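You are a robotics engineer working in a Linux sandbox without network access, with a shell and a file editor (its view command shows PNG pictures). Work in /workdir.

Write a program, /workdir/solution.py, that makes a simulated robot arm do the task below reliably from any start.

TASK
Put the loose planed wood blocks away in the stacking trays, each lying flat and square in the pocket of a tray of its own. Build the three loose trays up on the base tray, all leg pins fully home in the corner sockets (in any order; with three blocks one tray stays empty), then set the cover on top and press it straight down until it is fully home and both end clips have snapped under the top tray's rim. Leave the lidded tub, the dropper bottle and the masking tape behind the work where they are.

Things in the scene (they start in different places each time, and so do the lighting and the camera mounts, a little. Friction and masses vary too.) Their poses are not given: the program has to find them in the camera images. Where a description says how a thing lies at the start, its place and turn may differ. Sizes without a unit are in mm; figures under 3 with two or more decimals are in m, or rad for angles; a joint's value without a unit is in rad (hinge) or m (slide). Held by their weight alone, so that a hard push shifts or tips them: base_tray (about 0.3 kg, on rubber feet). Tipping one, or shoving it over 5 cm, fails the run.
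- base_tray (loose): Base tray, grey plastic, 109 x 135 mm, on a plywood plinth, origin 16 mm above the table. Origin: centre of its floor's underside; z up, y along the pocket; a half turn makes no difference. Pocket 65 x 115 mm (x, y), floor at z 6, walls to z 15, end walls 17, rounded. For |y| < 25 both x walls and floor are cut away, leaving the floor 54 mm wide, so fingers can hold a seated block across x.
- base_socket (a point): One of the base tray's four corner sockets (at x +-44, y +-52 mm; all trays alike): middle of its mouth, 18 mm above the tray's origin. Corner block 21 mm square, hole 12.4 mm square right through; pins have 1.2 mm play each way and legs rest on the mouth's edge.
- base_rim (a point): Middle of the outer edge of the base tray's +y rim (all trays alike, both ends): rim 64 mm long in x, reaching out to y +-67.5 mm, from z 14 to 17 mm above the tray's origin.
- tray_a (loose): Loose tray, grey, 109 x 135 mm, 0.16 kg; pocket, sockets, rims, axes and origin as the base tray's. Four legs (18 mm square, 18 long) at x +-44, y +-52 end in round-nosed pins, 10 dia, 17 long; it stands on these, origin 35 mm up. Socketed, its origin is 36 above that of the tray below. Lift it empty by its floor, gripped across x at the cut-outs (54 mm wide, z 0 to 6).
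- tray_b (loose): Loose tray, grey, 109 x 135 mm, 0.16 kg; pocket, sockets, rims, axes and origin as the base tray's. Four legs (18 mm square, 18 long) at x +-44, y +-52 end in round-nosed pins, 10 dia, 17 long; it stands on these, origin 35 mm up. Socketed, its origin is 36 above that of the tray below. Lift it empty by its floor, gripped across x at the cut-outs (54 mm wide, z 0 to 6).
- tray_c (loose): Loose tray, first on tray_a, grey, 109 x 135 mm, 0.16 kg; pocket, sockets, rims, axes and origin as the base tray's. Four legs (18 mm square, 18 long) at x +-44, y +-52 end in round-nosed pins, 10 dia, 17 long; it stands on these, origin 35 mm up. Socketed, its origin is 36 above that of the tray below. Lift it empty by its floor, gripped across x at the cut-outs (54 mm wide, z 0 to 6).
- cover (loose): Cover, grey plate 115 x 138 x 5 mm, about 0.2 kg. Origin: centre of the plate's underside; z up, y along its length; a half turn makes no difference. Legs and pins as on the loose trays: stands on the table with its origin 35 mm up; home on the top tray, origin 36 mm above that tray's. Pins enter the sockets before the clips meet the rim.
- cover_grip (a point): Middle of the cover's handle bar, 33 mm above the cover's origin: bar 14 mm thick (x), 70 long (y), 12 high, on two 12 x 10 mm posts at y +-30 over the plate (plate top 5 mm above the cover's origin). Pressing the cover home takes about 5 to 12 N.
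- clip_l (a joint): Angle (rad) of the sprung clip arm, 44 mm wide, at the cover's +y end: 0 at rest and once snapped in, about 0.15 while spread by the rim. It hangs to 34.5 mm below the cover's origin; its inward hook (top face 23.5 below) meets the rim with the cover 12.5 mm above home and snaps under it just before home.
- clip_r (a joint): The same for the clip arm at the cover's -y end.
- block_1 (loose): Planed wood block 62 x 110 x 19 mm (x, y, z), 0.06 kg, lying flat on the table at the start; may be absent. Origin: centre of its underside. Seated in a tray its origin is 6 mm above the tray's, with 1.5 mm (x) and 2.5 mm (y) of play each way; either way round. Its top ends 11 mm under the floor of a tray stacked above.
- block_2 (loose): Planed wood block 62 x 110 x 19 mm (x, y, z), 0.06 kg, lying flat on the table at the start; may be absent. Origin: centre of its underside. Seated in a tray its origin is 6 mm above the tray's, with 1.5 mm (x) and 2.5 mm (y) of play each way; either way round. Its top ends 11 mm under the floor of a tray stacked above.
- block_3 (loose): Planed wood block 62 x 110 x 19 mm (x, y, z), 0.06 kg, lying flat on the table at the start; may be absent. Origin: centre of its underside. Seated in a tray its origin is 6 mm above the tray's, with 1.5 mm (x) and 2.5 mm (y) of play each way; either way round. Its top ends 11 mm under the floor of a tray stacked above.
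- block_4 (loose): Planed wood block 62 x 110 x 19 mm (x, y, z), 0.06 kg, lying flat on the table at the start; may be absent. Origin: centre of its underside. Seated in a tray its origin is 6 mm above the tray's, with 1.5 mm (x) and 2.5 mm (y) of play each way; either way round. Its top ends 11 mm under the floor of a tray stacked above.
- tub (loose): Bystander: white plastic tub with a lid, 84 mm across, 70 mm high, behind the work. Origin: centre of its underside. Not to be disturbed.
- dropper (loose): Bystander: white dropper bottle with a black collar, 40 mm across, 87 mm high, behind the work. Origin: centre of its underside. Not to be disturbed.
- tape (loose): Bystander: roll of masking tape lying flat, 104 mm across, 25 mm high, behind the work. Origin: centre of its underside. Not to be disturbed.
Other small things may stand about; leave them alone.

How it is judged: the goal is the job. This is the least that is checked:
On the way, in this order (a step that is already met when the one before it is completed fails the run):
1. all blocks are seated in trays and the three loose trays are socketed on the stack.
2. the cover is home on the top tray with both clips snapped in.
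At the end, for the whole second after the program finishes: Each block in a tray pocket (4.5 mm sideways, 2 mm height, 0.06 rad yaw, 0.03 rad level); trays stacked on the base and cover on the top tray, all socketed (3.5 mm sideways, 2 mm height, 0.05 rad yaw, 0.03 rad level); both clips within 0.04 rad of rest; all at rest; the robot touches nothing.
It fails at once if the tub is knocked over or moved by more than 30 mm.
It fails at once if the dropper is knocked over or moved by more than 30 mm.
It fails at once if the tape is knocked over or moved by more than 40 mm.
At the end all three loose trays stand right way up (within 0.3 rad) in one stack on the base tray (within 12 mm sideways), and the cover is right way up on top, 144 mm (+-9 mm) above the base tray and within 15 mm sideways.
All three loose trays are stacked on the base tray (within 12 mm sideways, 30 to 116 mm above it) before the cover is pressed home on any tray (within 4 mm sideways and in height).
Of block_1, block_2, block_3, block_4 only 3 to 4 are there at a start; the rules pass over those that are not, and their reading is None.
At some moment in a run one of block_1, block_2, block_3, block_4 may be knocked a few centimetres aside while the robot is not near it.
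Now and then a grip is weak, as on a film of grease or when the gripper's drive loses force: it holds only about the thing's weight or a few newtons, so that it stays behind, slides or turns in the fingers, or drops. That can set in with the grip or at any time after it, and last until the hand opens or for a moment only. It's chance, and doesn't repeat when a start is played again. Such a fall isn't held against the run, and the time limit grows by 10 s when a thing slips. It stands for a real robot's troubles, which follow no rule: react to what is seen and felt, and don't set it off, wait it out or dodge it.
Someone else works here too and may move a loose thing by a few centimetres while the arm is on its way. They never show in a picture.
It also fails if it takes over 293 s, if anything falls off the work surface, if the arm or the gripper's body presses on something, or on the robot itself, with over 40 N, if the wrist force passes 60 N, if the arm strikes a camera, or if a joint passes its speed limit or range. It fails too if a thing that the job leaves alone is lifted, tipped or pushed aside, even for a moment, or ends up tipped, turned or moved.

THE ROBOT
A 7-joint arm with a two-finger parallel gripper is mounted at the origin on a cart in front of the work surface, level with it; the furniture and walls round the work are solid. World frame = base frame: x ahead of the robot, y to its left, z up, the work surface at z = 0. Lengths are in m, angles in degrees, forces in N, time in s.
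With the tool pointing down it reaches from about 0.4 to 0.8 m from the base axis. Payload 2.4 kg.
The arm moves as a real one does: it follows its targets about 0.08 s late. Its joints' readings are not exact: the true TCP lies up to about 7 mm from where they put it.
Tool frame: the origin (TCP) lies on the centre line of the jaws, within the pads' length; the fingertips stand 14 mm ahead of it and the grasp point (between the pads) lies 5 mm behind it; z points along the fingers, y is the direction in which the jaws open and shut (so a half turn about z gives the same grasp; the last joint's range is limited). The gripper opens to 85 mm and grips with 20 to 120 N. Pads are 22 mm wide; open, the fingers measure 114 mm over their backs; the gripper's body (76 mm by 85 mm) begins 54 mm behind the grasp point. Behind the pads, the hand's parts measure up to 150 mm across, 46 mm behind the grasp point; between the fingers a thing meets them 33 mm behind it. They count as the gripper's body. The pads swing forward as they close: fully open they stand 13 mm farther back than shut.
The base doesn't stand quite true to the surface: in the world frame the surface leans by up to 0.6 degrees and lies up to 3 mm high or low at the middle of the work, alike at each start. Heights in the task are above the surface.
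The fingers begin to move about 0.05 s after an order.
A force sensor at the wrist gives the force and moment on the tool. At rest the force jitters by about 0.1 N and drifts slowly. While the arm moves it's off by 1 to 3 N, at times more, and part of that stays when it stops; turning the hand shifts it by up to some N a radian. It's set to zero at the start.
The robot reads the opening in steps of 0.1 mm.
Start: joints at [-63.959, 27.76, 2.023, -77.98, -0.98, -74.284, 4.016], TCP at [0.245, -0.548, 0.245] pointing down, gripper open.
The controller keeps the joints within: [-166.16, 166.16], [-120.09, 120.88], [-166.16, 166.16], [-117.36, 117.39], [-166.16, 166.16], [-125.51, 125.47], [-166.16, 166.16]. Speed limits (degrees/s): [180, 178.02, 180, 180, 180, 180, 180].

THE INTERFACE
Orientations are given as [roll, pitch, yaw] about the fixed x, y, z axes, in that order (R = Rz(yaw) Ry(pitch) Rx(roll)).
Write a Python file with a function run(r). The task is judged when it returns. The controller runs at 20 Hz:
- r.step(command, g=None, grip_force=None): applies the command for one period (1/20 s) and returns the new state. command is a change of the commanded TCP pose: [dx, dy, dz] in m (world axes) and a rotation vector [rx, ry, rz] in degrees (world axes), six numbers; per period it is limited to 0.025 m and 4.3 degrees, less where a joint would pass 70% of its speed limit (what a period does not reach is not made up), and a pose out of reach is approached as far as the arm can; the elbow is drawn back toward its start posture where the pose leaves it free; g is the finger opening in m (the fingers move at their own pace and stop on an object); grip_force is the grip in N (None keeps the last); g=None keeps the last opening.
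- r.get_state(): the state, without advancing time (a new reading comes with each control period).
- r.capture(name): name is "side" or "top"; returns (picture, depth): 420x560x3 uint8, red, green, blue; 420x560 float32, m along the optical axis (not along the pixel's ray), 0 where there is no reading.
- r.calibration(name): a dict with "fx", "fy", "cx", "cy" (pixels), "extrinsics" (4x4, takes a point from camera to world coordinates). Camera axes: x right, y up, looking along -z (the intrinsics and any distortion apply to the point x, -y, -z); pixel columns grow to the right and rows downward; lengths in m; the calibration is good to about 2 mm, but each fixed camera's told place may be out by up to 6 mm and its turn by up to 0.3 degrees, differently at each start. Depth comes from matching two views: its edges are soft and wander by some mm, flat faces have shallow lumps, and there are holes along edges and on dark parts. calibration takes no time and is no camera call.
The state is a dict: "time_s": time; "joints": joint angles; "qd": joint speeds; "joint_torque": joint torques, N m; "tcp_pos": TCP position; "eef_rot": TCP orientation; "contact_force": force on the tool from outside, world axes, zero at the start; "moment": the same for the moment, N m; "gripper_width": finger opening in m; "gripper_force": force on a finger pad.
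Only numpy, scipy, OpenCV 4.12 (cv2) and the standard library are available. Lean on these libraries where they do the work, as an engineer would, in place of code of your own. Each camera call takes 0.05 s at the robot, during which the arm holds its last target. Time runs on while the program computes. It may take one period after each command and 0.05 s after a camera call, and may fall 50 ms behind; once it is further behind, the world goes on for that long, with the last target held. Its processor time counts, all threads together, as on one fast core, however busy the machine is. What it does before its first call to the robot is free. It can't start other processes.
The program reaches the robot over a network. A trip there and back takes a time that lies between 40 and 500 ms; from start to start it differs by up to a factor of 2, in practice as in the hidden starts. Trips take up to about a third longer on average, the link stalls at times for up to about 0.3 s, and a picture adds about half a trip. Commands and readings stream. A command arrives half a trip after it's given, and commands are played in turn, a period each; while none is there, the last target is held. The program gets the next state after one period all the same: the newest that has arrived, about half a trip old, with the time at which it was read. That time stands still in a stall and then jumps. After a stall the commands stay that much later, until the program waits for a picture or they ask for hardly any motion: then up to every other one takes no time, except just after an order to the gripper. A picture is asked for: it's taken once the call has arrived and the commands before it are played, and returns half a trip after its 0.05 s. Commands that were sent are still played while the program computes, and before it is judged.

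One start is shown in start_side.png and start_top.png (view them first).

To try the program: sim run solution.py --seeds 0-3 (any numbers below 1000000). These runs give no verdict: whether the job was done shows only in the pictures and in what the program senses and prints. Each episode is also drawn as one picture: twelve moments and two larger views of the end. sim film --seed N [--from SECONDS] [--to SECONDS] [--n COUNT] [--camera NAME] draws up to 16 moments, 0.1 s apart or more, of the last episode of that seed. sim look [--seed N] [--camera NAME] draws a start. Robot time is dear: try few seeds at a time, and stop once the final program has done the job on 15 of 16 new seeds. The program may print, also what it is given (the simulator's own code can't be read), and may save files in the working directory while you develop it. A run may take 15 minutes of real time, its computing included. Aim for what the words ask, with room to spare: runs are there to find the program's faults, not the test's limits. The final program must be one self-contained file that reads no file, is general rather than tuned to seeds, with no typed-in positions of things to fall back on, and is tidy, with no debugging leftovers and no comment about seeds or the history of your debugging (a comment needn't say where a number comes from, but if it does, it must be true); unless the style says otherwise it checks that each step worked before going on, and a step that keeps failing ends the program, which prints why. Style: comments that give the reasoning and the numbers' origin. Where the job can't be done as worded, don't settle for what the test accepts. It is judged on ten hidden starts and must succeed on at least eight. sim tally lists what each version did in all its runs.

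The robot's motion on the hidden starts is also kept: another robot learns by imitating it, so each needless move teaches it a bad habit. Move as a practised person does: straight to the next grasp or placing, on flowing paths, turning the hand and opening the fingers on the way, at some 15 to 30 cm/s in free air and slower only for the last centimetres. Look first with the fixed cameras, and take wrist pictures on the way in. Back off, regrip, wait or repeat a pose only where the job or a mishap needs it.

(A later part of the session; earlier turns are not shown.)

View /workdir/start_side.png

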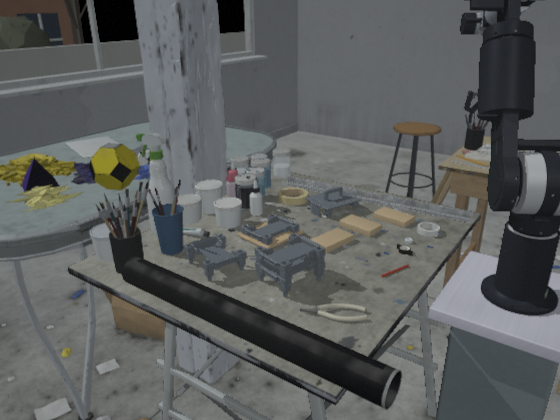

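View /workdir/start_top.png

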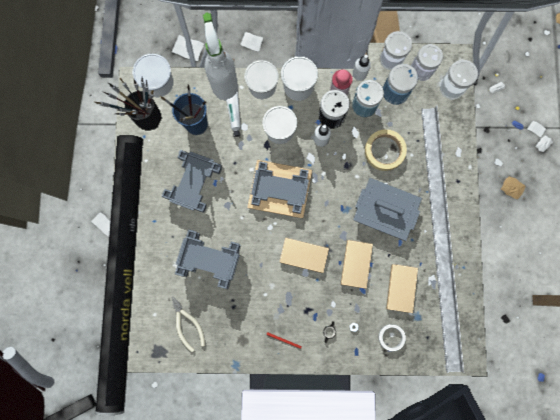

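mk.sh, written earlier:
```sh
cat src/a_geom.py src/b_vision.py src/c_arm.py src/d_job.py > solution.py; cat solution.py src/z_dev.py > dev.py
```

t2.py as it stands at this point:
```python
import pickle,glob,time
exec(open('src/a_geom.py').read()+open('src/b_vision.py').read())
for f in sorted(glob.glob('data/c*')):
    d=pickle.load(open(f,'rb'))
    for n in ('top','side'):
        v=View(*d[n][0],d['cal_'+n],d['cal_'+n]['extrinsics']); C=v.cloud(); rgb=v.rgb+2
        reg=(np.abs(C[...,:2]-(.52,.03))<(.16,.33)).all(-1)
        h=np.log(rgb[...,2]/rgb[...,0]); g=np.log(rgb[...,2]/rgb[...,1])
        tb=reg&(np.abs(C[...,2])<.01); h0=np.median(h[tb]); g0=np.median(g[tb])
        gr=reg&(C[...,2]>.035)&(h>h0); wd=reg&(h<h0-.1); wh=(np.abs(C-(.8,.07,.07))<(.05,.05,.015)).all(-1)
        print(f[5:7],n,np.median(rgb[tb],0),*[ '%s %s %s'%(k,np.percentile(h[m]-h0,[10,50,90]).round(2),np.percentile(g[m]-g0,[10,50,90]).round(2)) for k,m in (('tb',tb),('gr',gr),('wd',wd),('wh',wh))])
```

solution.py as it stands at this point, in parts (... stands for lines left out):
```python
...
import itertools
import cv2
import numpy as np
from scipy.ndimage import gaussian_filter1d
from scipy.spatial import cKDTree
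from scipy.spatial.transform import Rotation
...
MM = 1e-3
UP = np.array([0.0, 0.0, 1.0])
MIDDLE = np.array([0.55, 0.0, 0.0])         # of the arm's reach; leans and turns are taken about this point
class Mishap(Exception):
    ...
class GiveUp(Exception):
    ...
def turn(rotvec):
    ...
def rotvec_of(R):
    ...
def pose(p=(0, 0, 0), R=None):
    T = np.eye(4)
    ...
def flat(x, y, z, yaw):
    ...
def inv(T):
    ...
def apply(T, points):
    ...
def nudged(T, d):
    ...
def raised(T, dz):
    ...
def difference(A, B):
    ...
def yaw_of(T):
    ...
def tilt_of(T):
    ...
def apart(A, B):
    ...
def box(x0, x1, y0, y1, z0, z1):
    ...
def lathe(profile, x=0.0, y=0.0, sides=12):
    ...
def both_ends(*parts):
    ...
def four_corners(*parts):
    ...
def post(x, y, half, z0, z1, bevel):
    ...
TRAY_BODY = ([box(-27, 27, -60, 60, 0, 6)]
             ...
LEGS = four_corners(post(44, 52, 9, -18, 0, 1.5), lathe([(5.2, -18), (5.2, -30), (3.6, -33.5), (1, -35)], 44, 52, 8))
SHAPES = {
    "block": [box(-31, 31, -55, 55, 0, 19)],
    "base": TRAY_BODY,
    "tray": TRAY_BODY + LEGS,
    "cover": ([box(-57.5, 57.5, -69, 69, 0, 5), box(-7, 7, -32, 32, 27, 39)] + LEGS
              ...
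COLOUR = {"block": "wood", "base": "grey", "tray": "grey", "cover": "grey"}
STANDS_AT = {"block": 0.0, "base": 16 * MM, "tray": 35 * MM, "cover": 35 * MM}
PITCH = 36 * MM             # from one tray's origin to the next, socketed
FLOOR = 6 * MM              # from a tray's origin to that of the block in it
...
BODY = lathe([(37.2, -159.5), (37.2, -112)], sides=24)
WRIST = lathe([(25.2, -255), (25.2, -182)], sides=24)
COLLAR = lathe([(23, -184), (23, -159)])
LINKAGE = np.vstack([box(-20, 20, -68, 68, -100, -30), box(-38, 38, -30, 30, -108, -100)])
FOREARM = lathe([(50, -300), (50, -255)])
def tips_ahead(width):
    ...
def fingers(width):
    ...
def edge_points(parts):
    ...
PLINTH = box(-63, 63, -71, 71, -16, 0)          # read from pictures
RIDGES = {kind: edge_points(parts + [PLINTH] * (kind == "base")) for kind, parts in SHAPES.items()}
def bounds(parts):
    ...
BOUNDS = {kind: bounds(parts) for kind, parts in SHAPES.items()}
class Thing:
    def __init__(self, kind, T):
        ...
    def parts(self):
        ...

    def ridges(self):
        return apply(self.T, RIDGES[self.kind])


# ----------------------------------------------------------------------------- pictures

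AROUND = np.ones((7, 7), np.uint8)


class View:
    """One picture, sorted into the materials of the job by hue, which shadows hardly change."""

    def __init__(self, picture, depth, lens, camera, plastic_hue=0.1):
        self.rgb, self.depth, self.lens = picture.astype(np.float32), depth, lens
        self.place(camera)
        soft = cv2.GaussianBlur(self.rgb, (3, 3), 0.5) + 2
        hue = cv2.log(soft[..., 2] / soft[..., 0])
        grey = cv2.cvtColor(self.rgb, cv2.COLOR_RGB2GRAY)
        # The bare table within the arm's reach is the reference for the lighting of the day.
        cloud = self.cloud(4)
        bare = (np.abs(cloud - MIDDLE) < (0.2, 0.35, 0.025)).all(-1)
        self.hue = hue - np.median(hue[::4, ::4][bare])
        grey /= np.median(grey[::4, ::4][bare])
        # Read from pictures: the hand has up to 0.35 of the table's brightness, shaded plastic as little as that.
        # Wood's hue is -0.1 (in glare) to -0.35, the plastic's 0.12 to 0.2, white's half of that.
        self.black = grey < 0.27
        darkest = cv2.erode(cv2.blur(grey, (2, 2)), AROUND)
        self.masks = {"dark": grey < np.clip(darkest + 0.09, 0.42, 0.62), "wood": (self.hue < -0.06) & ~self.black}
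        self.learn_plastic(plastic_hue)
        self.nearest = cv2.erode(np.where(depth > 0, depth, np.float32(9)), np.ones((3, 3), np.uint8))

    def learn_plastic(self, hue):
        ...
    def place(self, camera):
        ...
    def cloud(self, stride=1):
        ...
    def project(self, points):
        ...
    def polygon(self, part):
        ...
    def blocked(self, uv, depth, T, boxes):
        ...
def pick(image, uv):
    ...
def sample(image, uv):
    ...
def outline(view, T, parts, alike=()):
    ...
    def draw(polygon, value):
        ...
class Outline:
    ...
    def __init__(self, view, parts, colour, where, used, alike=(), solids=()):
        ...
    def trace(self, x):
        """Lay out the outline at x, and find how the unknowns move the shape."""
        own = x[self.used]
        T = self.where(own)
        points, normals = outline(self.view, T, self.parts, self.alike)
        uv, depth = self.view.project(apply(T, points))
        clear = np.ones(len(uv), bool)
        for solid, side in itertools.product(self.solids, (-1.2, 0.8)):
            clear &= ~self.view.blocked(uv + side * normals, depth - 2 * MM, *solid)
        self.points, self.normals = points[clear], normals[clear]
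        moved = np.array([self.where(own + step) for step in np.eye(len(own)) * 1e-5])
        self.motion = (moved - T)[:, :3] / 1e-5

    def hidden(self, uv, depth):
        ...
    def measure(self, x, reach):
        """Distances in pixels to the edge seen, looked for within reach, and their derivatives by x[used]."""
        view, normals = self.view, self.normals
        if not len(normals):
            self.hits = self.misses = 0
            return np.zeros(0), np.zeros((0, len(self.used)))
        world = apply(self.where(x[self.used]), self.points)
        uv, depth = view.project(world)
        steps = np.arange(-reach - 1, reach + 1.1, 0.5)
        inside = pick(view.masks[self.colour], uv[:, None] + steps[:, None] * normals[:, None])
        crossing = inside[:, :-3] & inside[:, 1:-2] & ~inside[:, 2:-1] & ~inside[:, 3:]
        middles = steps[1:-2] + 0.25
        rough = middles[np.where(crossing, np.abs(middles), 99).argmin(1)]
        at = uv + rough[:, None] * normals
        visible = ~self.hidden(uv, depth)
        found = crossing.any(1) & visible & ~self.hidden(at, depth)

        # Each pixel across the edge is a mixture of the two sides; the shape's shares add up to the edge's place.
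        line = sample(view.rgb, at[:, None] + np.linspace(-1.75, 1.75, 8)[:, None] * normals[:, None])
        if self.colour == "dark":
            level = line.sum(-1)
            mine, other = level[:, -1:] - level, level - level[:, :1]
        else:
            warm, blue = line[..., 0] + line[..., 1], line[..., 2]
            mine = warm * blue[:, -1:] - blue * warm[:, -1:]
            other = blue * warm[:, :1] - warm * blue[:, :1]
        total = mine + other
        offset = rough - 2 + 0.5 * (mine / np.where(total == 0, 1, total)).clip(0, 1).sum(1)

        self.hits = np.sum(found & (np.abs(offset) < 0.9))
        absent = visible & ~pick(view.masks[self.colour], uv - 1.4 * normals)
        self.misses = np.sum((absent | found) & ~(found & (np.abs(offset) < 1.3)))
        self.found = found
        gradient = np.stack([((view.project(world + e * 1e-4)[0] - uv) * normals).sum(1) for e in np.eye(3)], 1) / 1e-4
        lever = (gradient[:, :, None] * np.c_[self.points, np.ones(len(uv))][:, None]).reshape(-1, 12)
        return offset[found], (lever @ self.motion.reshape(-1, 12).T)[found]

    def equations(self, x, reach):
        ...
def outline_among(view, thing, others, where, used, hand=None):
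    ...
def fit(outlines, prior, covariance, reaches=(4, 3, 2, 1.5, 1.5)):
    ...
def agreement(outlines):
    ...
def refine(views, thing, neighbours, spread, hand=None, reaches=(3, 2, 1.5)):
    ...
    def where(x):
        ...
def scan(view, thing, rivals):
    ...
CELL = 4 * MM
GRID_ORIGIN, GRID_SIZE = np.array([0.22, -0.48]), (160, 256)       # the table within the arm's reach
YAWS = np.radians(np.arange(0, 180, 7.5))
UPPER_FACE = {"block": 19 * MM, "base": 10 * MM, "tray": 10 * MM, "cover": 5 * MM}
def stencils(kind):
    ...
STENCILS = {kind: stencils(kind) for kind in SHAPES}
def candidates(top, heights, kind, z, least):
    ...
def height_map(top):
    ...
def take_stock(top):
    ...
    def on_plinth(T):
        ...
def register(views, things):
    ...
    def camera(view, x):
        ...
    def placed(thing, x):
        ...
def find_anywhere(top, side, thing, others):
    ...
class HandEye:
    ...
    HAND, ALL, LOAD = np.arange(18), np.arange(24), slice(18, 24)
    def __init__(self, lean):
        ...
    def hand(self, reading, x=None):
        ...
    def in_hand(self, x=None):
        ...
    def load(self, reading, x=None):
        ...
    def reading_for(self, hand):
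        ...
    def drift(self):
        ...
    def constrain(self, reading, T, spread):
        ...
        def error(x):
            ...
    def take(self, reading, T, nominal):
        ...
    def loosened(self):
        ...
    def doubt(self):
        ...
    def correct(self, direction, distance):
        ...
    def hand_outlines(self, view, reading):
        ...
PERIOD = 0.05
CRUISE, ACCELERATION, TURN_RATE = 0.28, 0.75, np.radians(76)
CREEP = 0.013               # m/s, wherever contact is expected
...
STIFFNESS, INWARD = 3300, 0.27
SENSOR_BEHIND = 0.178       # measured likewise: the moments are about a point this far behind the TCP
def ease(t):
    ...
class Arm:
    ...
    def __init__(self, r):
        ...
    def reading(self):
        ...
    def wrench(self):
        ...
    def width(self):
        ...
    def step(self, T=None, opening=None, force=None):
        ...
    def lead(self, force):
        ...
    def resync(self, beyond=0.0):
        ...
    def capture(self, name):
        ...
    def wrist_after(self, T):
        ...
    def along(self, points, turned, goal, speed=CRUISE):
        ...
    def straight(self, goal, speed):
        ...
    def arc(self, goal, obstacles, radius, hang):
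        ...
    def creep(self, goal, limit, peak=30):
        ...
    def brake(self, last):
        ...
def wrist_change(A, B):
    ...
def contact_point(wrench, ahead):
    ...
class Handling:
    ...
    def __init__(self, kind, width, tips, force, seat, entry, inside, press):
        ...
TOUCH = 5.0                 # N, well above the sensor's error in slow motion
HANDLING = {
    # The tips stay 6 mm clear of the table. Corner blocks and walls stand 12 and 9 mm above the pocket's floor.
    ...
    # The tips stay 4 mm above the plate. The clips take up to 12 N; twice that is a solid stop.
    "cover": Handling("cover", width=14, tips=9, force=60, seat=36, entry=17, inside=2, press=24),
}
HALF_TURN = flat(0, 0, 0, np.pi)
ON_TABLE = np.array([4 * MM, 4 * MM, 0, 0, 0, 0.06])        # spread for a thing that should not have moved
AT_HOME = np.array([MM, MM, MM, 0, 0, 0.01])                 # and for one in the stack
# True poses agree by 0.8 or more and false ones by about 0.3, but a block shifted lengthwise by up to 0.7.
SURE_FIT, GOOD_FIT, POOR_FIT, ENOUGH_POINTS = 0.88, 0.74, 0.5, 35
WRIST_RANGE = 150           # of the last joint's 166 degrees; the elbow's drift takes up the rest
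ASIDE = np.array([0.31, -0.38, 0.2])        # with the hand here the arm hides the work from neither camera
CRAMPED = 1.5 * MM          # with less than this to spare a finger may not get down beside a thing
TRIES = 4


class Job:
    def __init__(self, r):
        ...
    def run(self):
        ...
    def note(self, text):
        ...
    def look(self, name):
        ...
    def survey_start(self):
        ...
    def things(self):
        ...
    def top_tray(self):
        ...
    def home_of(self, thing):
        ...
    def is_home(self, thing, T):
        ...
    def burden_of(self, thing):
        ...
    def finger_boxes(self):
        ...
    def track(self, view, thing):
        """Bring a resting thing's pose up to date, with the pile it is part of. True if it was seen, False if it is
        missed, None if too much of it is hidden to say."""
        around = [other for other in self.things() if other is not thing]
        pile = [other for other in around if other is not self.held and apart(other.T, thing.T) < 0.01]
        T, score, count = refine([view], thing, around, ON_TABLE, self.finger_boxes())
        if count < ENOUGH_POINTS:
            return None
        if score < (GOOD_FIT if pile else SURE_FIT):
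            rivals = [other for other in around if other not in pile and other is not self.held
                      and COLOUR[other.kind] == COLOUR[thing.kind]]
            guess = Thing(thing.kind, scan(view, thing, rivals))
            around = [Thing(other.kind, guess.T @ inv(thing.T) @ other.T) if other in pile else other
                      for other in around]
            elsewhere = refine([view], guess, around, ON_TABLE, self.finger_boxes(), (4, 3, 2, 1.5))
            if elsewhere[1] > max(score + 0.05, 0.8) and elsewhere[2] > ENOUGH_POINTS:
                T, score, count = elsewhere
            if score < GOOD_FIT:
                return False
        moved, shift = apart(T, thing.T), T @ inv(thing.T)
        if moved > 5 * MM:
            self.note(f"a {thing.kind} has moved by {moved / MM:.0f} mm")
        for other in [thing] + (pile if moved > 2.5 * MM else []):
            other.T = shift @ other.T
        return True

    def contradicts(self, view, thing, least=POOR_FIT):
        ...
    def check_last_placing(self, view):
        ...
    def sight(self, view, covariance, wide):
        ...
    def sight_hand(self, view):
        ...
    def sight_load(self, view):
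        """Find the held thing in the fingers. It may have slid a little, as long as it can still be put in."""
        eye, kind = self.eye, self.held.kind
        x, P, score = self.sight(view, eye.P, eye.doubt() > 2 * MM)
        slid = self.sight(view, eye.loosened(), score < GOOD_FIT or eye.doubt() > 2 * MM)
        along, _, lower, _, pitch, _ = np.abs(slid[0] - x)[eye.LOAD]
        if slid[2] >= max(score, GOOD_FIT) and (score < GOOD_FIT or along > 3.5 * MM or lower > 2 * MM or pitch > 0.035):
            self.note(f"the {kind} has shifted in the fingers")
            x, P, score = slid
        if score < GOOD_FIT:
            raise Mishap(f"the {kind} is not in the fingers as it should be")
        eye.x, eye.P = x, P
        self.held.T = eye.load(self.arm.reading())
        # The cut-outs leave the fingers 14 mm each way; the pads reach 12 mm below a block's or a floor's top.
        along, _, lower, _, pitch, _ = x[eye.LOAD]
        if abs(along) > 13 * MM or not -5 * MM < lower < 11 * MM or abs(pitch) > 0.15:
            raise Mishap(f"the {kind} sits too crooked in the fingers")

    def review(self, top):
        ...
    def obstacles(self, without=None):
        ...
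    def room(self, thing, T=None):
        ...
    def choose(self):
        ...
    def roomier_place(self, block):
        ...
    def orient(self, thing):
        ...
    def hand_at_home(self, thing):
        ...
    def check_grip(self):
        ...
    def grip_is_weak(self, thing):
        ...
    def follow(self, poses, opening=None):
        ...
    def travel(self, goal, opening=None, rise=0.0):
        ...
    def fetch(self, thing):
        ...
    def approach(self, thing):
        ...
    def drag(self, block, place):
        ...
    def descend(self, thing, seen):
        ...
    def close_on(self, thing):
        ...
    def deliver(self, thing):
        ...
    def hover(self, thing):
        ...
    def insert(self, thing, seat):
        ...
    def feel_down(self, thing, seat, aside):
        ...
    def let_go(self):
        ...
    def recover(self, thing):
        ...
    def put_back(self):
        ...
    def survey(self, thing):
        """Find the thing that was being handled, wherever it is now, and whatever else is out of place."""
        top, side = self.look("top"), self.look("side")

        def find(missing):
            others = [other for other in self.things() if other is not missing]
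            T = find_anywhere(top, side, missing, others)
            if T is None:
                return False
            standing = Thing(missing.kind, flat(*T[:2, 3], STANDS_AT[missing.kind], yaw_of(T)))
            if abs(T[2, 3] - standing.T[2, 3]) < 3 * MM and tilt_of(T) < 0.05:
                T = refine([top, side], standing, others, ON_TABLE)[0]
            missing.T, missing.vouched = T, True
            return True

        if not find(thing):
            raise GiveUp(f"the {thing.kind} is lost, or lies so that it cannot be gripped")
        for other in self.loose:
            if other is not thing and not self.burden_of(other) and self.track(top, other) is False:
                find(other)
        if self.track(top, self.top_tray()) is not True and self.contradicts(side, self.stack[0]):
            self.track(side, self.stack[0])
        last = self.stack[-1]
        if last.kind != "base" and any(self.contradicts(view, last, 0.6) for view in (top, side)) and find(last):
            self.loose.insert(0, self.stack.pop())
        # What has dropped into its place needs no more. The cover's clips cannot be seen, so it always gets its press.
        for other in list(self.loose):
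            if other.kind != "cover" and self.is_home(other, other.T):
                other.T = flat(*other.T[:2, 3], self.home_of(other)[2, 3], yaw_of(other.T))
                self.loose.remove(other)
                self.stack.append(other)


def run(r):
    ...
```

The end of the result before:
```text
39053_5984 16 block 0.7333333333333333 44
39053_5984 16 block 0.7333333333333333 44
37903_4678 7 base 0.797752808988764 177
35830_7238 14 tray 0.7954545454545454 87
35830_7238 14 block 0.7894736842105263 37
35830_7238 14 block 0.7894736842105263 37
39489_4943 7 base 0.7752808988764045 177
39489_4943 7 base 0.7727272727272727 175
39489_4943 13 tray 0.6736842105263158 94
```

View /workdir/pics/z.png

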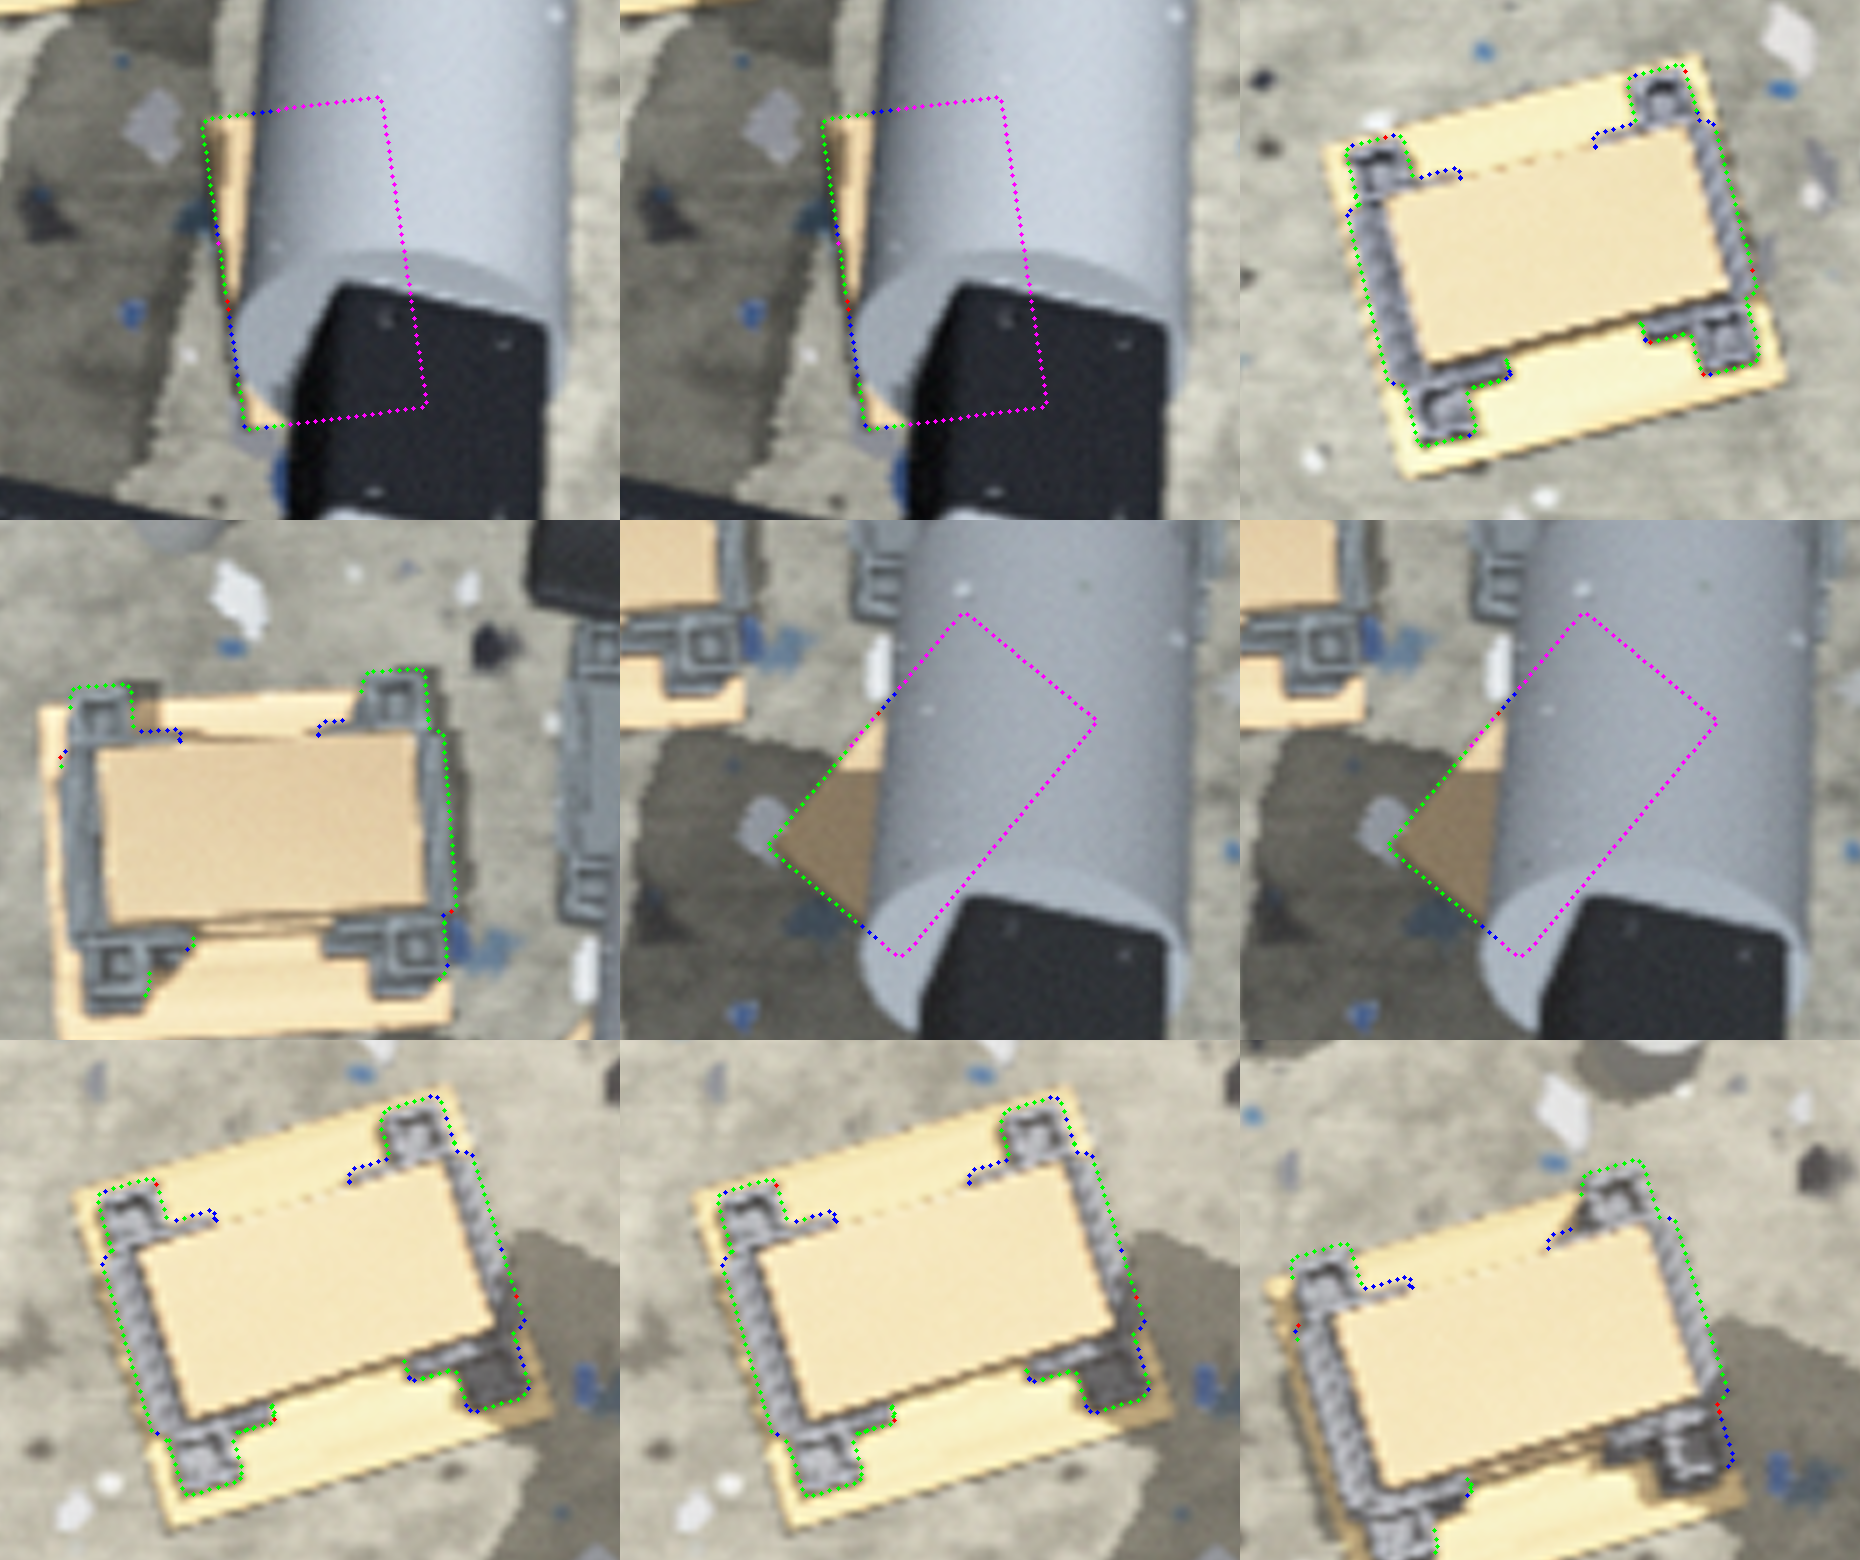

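```bash
cd /workdir && python3 - <<'E'
s=open('src/b_vision.py').read()
s=s.replace("for solid, side in itertools.product(self.solids, (-1.2, 0.8)):","for solid, side in itertools.product(self.solids, (-2.6, 0.8)):      # slivers take on their neighbours' hue")
s=s.replace('''        absent = visible & ~pick(view.masks[self.colour], uv - 1.4 * normals)
''','''        absent = visible & ~inside[:, (steps > -2.6) & (steps < -0.9)].any(1)
''')
s=s.replace('''        self.black = grey < 0.27
        darkest''','''        # A smudge on the lens can double the hand's brightness and halve the plastic's hue, so these two limits
        # follow the darkest and the bluest spot nearby.
        self.black = grey < 0.27
        darkest''')
s=s.replace('''AROUND = np.ones((7, 7), np.uint8)
''','''NEARBY = np.ones((7, 7), np.uint8)
''').replace('AROUND','NEARBY')
open('src/b_vision.py','w').write(s)
E
sh mk.sh; python3 evl.py solution.py 2>/dev/null; cat per.py | tail -25; sed -n 1,40p t5.py
```

```text
refine side grey                   36 clean [0.86 0.87 0.97] veil [0.8  0.83 0.97] err [0.03 0.96 2.37] false [0.28 0.77 0.99]
refine side grey home              85 clean [0.83 0.9  0.98] veil [0.78 0.88 0.97] err [0.09 0.54 0.79] false [0.07 0.57 0.76]
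refine side wood                   28 clean [0.97 0.98 0.99] veil [0.97 0.98 0.99] err [0.17 0.56 0.62] false [0.63 0.9  0.99]
refine side wood home              41 clean [0.67 0.74 0.96] veil [0.74 0.74 0.95] err [0.01 0.23 0.34] false [nan nan nan]
refine top grey                    180 clean [0.77 0.91 0.98] veil [0.73 0.89 0.97] err [0.07 0.26 0.4 ] false [0.14 0.29 0.75]
refine top grey home               17 clean [0.93 0.93 0.95] veil [0.93 0.93 0.95] err [0.1  0.18 0.19] false [0.88 0.96 0.96]
refine top wood                    72 clean [0.75 0.81 0.99] veil [0.68 0.79 0.99] err [0.12 0.41 0.54] false [0.35 0.62 0.67]
refine top wood home               33 clean [0.88 0.9  0.98] veil [0.8  0.91 0.98] err [0.09 0.32 0.44] false [0.91 0.98 0.98]
sight side grey                    35 clean [0.83 0.85 0.95] veil [0.81 0.83 0.94] err [0.06 0.34 0.47] false [0.4  0.54 0.67]
sight side hand                    57 clean [0.96 0.96 0.99] veil [0.84 0.95 0.98] err [0.06 0.27 0.45] false [nan nan nan]
sight side wood                    31 clean [0.9  0.94 0.98] veil [0.91 0.94 0.98] err [0.07 0.24 0.5 ] false [0.48 0.64 0.84]

def run(r):
    try:
        Job(r).run()
        print("Done: the blocks are in their trays, the trays stacked and the cover pressed home.")
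    except GiveUp as reason:
        print(f"Stopped: {reason}.")

import pickle
_fit=fit; L=[]
def fit(o,*a): L[:]=o; return _fit(o,*a)
def run(r):
    caps=[]; 
    class R:
        get_state=staticmethod(r.get_state); calibration=staticmethod(r.calibration)
        def capture(s,n): caps.append(r.capture(n)); return caps[-1]
    try:
        j=Job(R()); sc=[round(agreement([o]),2) for o in L]
        out='min top %.2f side %.2f hue %.2f %.2f lean %s n %d: '%(min(sc[::2]),min(sc[1::2]),j.plastic['top'],j.plastic['side'],(j.eye.x[2:5]*1e3).round(1),len(j.loose))
        j.eye.P*=1
        while j.loose:
            t=j.choose(); out+=' %s%d'%(t.kind[0],j.room(t)[0]*1e3); t.T=j.home_of(t); j.loose.remove(t); j.stack.append(t); j.eye.P[:3,:3]=np.eye(3)*1e-6
        print(out)
    except GiveUp as e: print('FAIL',e)
    pickle.dump(dict(top=caps[:1],side=caps[-1:],cal_top=r.calibration('top'),cal_side=r.calibration('side'),s=r.get_state()),open('data/p%d.pkl'%round(r.calibration('top')['extrinsics'][0,3]*1e6),'wb'))
import pickle,glob,time
exec(open('solution.py').read())
np.set_printoptions(precision=2,suppress=True,linewidth=200)
class Fake:
    def __init__(s,d): s.d=d
    def get_state(s): return s.d['s']
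    def calibration(s,n): return s.d['cal_'+n]
    def capture(s,n): return s.d[n][0]
for f in sorted(glob.glob('data/c*')):
    t=time.time(); j=Job(Fake(pickle.load(open(f,'rb')))); print(round(time.time()-t,2),j.eye.x[:6]*1e3,len(j.clutter),[(t.kind,round(j.room(t)[0]*1e3)) for t in j.loose]); t=j.choose(); j.orient(t)
    g=j.eye.reading_for(raised(t.T@HANDLING['block'].tool,.03)); P=list(j.arm.arc(g,j.obstacles(),.07,.01)); print(len(P))
for f in ('ex1','ex2'):
  d=pickle.load(open('data/%s.pkl'%f,'rb')); c=d['caps']
  j=Job(Fake(dict(s=c[0][2],cal_top=d['top'],cal_side=d['side'],top=[c[0][0]],side=[c[0][1]])))
  for k in c[1:]:
    j.arm.state=k[2]; v=View(*k[1],d['side'],j.cameras['side']); j.eye.drift(); rd=j.arm.reading(); h0=j.eye.hand(rd); ok=j.sight_hand(v); h=j.eye.hand(rd)
    os_=j.eye.hand_outlines(v,rd); r=[]
    for o in os_:
        o.trace(j.eye.x); off,_=o.measure(j.eye.x,2); n=o.normals[o.last[2]]; r.append((int(o.hits),int(o.misses),np.linalg.lstsq(np.c_[n,np.ones(len(n))],off,rcond=None)[0]))
    print(ok,difference(h,h0)[:3]*1e3,difference(h,rd)*1e3,r,'tip z %.1f'%((h[2,3]-tips_ahead(j.arm.width))*1e3))
```

```bash
cd /workdir && python3 - <<'E'
s=open('src/d_job.py').read()
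s=s.replace('''        if score < GOOD_FIT:
            raise Mishap(f"the {kind} is not in the fingers as it should be")''','''        # A middling fit with no better explanation is good enough to go on by touch.
        if score < FAIR_FIT:
            raise Mishap(f"the {kind} is not in the fingers as it should be")''')
s=s.replace("SURE_FIT, GOOD_FIT, POOR_FIT, ENOUGH_POINTS = 0.88, 0.74, 0.5, 35","SURE_FIT, GOOD_FIT, FAIR_FIT, POOR_FIT, ENOUGH_POINTS = 0.88, 0.74, 0.6, 0.5, 35")
s=s.replace("self.contradicts(view, last, 0.6)","self.contradicts(view, last, FAIR_FIT)").replace("TRIES = 4","TRIES = 6")
open('src/d_job.py','w').write(s)
E
sh mk.sh; cat > t24.py <<'E'
import pickle,glob,time
exec(open('solution.py').read())
np.set_printoptions(precision=2,suppress=True,linewidth=200)
yy,xx=np.mgrid[:420,:560]; rng=np.random.default_rng(1)
class Fake:
    def __init__(s,d): s.d=d
    def get_state(s): return s.d['s']
    def calibration(s,n): return s.d['cal_'+n]
    def capture(s,n): return s.d[n][0]
_fit=fit; L=[]
def fit(o,*a): L[:]=o; return _fit(o,*a)
for f in sorted(glob.glob('data/[cp]*')):
    d=pickle.load(open(f,'rb')); j=Job(Fake(d)); sc=[agreement([o]) for o in L]; out='%s %.2f %.2f |'%(f,min(sc[::2]),min(sc[1::2]))
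    for rep in range(3):
        e=dict(d)
        for n in ('top','side'):
            w=View(*d[n][0],j.lenses[n],j.cameras[n]); pic=d[n][0][0].astype(float); al=0
            V=np.median(pic[(abs(w.cloud()-MIDDLE)<(0.2,0.35,0.025)).all(-1)],0)*np.array([1.0,1.0,1.025])
            for t in [j.things()[i] for i in ([0] if rep==0 else [])+list(rng.choice(len(j.things()),3))]:
                u=w.project(t.T[:3,3])[0]+rng.normal(0,8,2); t=rng.uniform(0,3.14)
                p=(xx-u[0])*np.cos(t)+(yy-u[1])*np.sin(t); q=-(xx-u[0])*np.sin(t)+(yy-u[1])*np.cos(t)
                al=np.maximum(al,(0.4*np.exp(-((p/70)**2+(q/24)**2)**1.5))[...,None])
            e[n]=[((pic*(1-al)+al*V).round().astype(np.uint8),d[n][0][1])]
        try:
            k=Job(Fake(e)); sc=[agreement([o]) for o in L]
            err=max(min(np.linalg.norm(a.T[:3,3]-b.T[:3,3]) for b in k.things() if b.kind==a.kind) for a in j.things())
            out+=' n%+d err %.1f %.2f %.2f |'%(len(k.loose)-len(j.loose),err*1e3,min(sc[::2]),min(sc[1::2]))
        except GiveUp: out+=' FAIL |'
    print(out)
E
python3 t24.py
```

```text
data/c0_888.pkl 0.94 0.94 | n+0 err 0.2 0.93 0.96 | n+0 err 0.2 0.94 0.96 | n+0 err 0.2 0.93 0.95 |
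data/c1_889.pkl 0.95 0.96 | n+0 err 0.3 0.95 0.96 | n+0 err 0.5 0.95 0.97 | n+0 err 0.3 0.94 0.98 |
data/c2_890.pkl 0.94 0.98 | n+0 err 0.5 0.95 0.97 | n+0 err 0.4 0.94 0.97 | n+0 err 0.4 0.94 0.97 |
data/c3_892.pkl 0.93 0.94 | n+0 err 0.1 0.91 0.95 | n+0 err 0.3 0.94 0.96 | n+0 err 0.3 0.93 0.95 |
data/c4_922.pkl 0.95 0.96 | n+0 err 0.4 0.95 0.82 | n+0 err 0.3 0.95 0.87 | n+0 err 0.4 0.95 0.80 |
data/c5_923.pkl 0.94 0.97 | n+0 err 0.3 0.94 0.86 | n+0 err 0.4 0.94 0.80 | n+0 err 0.4 0.94 0.94 |
data/p358299.pkl 0.92 0.92 | n+0 err 1.1 0.92 0.95 | n+0 err 0.4 0.92 0.95 | n+0 err 0.4 0.92 0.93 |
data/p359449.pkl 0.94 0.92 | n+0 err 0.3 0.94 0.81 | n+0 err 0.7 0.94 0.82 | n+0 err 0.7 0.94 0.79 |
data/p361799.pkl 0.91 0.95 | n+0 err 0.3 0.93 0.91 | n+0 err 0.3 0.86 0.83 | n+0 err 0.2 0.91 0.91 |
data/p368447.pkl 0.92 0.95 | n+0 err 0.3 0.92 0.92 | n+0 err 0.4 0.93 0.94 | n+0 err 0.6 0.93 0.93 |
data/p368796.pkl 0.93 0.96 | n+0 err 0.6 0.89 0.96 | n+0 err 0.5 0.92 0.95 | n+0 err 0.4 0.92 0.97 |
data/p369596.pkl 0.93 0.96 | n+0 err 0.8 0.93 0.94 | n+0 err 0.6 0.94 0.93 | n+0 err 0.3 0.93 0.95 |
data/p369603.pkl 0.93 0.91 | n+0 err 0.4 0.93 0.92 | n+0 err 0.4 0.94 0.94 | n+0 err 0.4 0.93 0.91 |
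data/p371754.pkl 0.96 0.93 | n+0 err 0.4 0.97 0.93 | n+0 err 0.2 0.97 0.92 | n+0 err 0.6 0.97 0.92 |
data/p372348.pkl 0.92 0.94 | n+0 err 0.4 0.93 0.95 | n+0 err 0.2 0.92 0.96 | n+0 err 0.7 0.95 0.93 |
data/p372366.pkl 0.91 0.94 | n+0 err 0.3 0.91 0.94 | n+0 err 0.5 0.91 0.83 | n+0 err 0.7 0.91 0.93 |
data/p372654.pkl 0.95 0.95 | n+0 err 0.5 0.96 0.95 | n+0 err 0.4 0.97 0.89 | n+0 err 0.4 0.97 0.96 |
data/p373280.pkl 0.93 0.96 | n+0 err 0.3 0.93 0.94 | n+0 err 0.8 0.93 0.94 | n+0 err 0.5 0.92 0.94 |
data/p374348.pkl 0.93 0.96 | n+0 err 0.4 0.94 0.95 | n+0 err 0.5 0.94 0.96 | n+0 err 0.4 0.93 0.96 |
data/p376528.pkl 0.95 0.92 | n+0 err 0.2 0.94 0.73 | n+0 err 0.3 0.95 0.81 | n+0 err 0.2 0.93 0.87 |
data/p378966.pkl 0.94 0.95 | n+0 err 0.5 0.93 0.93 | n+0 err 0.5 0.95 0.97 | n+0 err 0.4 0.92 0.95 |
data/p379034.pkl 0.92 0.81 | n+0 err 0.7 0.93 0.73 | n+0 err 0.7 0.92 0.77 | n+0 err 0.5 0.92 0.80 |
data/p379805.pkl 0.93 0.96 | n+0 err 0.6 0.93 0.92 | n+0 err 0.2 0.93 0.92 | n+0 err 0.6 0.93 0.89 |
data/p387834.pkl 0.93 0.96 | n+0 err 0.9 0.94 0.96 | n+0 err 0.3 0.96 0.96 | n+0 err 0.3 0.94 0.96 |
data/p390531.pkl 0.97 0.80 | n+0 err 1.2 0.94 0.86 | n+0 err 0.9 0.94 0.72 | n+0 err 1.2 0.96 0.81 |
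data/p394889.pkl 0.70 0.94 | n+0 err 0.4 0.66 0.94 | n+0 err 0.2 0.68 0.93 | n+0 err 0.4 0.71 0.95 |
data/p399186.pkl 0.92 0.95 | n+0 err 0.3 0.92 0.82 | n+0 err 0.7 0.92 0.93 | n+0 err 0.7 0.93 0.89 |
data/p399326.pkl 0.92 0.95 | n+0 err 0.4 0.92 0.96 | n+0 err 0.3 0.92 0.96 | n+0 err 0.4 0.92 0.95 |
data/p400247.pkl 0.93 0.94 | n+0 err 0.4 0.94 0.97 | n+0 err 0.6 0.93 0.94 | n+0 err 0.5 0.93 0.94 |
data/p403260.pkl 0.93 0.91 | n+0 err 0.5 0.95 0.86 | n+0 err 0.3 0.94 0.80 | n+0 err 0.3 0.93 0.87 |
```

```bash
cd /workdir && python3 - <<'E'
import ast,re,collections
src=open('solution.py').read(); t=ast.parse(src)
loads=collections.Counter(); defs=set()
for n in ast.walk(t):
    if isinstance(n,ast.Name): (loads.update([n.id]) if isinstance(n.ctx,ast.Load) else defs.add(n.id))
    elif isinstance(n,ast.Attribute): (loads.update([n.attr]) if isinstance(n.ctx,ast.Load) else defs.add(n.attr))
    elif isinstance(n,(ast.FunctionDef,ast.ClassDef)): defs.add(n.name)
    elif isinstance(n,ast.alias): defs.add(n.asname or n.name)
print('unused',[d for d in defs if not loads[d]])
for f in ast.walk(t):
    if isinstance(f,ast.FunctionDef):
        L={n.id for n in ast.walk(f) if isinstance(n,ast.Name) and isinstance(n.ctx,ast.Load)}
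        S={n.id for n in ast.walk(f) if isinstance(n,ast.Name) and isinstance(n.ctx,ast.Store)}|{a.arg for a in f.args.args}
        if S-L-{'_'}: print(f.name,S-L)
for i,l in enumerate(src.split('\n')):
    if len(l)>120: print(i+1,len(l),l.strip()[:130])
print(re.findall(r'.*(?:seed|debug|TODO).*',src))
E
sed -n '/^NEARBY/,/def place/p' solution.py
```

```text
unused ['_', '__init__']
458 122 """For each yaw, the spectrum of a filter that scores 1 on the thing's footprint with nothing of the kind round it."""
694 121 """At rest, take the reading for the target: this removes the arm's sag and any step the controller cut short."""
979 121 if slid[2] >= max(score, GOOD_FIT) and (score < GOOD_FIT or along > 3.5 * MM or lower > 2 * MM or pitch > 0.035):
1220 121 if (not felt or thing.kind == "cover") and self.contradicts(self.look("side"), thing, POOR_FIT if felt else 0.8):
[]
NEARBY = np.ones((7, 7), np.uint8)


class View:
    """One picture, sorted into the materials of the job by hue, which shadows hardly change."""

    def __init__(self, picture, depth, lens, camera, plastic_hue=0.1):
        self.rgb, self.depth, self.lens = picture.astype(np.float32), depth, lens
        self.place(camera)
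        soft = cv2.GaussianBlur(self.rgb, (3, 3), 0.5) + 2
        hue = cv2.log(soft[..., 2] / soft[..., 0])
        grey = cv2.cvtColor(self.rgb, cv2.COLOR_RGB2GRAY)
        # The bare table within the arm's reach is the reference for the lighting of the day.
        cloud = self.cloud(4)
        bare = (np.abs(cloud - MIDDLE) < (0.2, 0.35, 0.025)).all(-1)
        self.hue = hue - np.median(hue[::4, ::4][bare])
        grey /= np.median(grey[::4, ::4][bare])
        # Read from pictures: the hand has up to 0.35 of the table's brightness, shaded plastic as little as that.
        # Wood's hue is -0.1 (in glare) to -0.35, the plastic's 0.12 to 0.2, white's half of that.
        # A smudge on the lens can double the hand's brightness and halve the plastic's hue, so these two limits
        # follow the darkest and the bluest spot nearby.
        self.black = grey < 0.27
        darkest = cv2.erode(cv2.blur(grey, (2, 2)), NEARBY)
        self.masks = {"dark": grey < np.clip(darkest + 0.09, 0.42, 0.62), "wood": (self.hue < -0.06) & ~self.black}
        self.learn_plastic(plastic_hue)
        self.nearest = cv2.erode(np.where(depth > 0, depth, np.float32(9)), np.ones((3, 3), np.uint8))

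    def learn_plastic(self, hue):
        possible = (self.hue < hue + 0.2) & ~self.black
        bluest = cv2.dilate(cv2.blur(self.hue * possible, (3, 3)), NEARBY)
        self.masks["grey"] = possible & (self.hue > 0.68 * np.clip(bluest, 0.42 * hue, hue))

    def place(self, camera):
```

```bash
cd /workdir && python3 - <<'E'
def sub(f,a,b):
    s=open(f).read(); assert a in s,a; open(f,'w').write(s.replace(a,b))
sub('src/b_vision.py','"""For each yaw, the spectrum of a filter that scores 1 on the thing\'s footprint with nothing of the kind round it."""','"""For each yaw, the spectrum of a filter that scores 1 on the thing\'s footprint with nothing alike round it."""')
sub('src/c_arm.py','"""At rest, take the reading for the target: this removes the arm\'s sag and any step the controller cut short."""','"""At rest, take the reading for the target, which removes the sag and any step the controller cut short."""')
sub('src/d_job.py','''        if slid[2] >= max(score, GOOD_FIT) and (score < GOOD_FIT or along > 3.5 * MM or lower > 2 * MM or pitch > 0.035):
''','''        beyond_noise = along > 3.5 * MM or lower > 2 * MM or pitch > 0.035
        if slid[2] >= max(score, GOOD_FIT) and (score < GOOD_FIT or beyond_noise):
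''')
sub('src/d_job.py','''        if (not felt or thing.kind == "cover") and self.contradicts(self.look("side"), thing, POOR_FIT if felt else 0.8):
''','''        least = POOR_FIT if felt else 0.8
        if (not felt or thing.kind == "cover") and self.contradicts(self.look("side"), thing, least):
''')
sub('src/b_vision.py','''        # A smudge on the lens can double the hand's brightness and halve the plastic's hue, so these two limits
        # follow the darkest and the bluest spot nearby.''','''        # A smudge on the lens lifts the hand to 0.45 and halves the plastic's hue, so the limits for these two
        # follow the darkest and the bluest spot nearby.''')
E
sh mk.sh; time sim run dev.py --seeds 120,102,115,106 2>&1 | tail -60
```

```text
seed 120: ran (73.4 s, 0.39 s of it while the program computed)
  peaks (forces smoothed over 0.04 s; joint_speed as a share of its limit): {'wrist_N': 31.78, 'joint_speed': 0.43}
  printed:
    Done: the blocks are in their trays, the trays stacked and the cover pressed home.
    log 39053_5984 wall [246.54454040527344, 161.90003204345703] 1229 27
seed 102: ran (82.28 s, 0.16 s of it while the program computed)
  peaks (forces smoothed over 0.04 s; joint_speed as a share of its limit): {'wrist_N': 29.12, 'joint_speed': 0.5}; upsets: ['block_1 was moved 26 mm at 2.0 s', 'block_3 knocked at 12.7 s']
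  printed:
    6.5 s: a block has moved by 26 mm
    15.6 s: a block has moved by 43 mm
    Done: the blocks are in their trays, the trays stacked and the cover pressed home.
    log 39919_5361 wall [351.28510999679565, 87.40944838523865] 1420 29
seed 115: ran (78.79 s, 0.1 s of it while the program computed)
  peaks (forces smoothed over 0.04 s; joint_speed as a share of its limit): {'wrist_N': 33.11, 'joint_speed': 0.4}; upsets: ['block_1 knocked at 28.6 s']
  printed:
    Done: the blocks are in their trays, the trays stacked and the cover pressed home.
    log 37653_5205 wall [340.3083333969116, 97.20301723480225] 1341 27
seed 106: ran (68.08 s, 0.2 s of it while the program computed)
  peaks (forces smoothed over 0.04 s; joint_speed as a share of its limit): {'wrist_N': 28.3, 'joint_speed': 0.35}; upsets: ['block_1 knocked at 37.7 s']
  printed:
    Done: the blocks are in their trays, the trays stacked and the cover pressed home.
    log 35945_3632 wall [242.58958315849304, 90.91333484649658] 1173 26
seed 102 drawn, picture: /workdir/pics/film_84_102.png
seed 106 drawn, picture: /workdir/pics/film_84_106.png
seed 115 drawn, picture: /workdir/pics/film_84_115.png
seed 120 drawn, picture: /workdir/pics/film_84_120.png
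4 run

real	8m8.658s
user	0m0.085s
sys	0m0.031s
```

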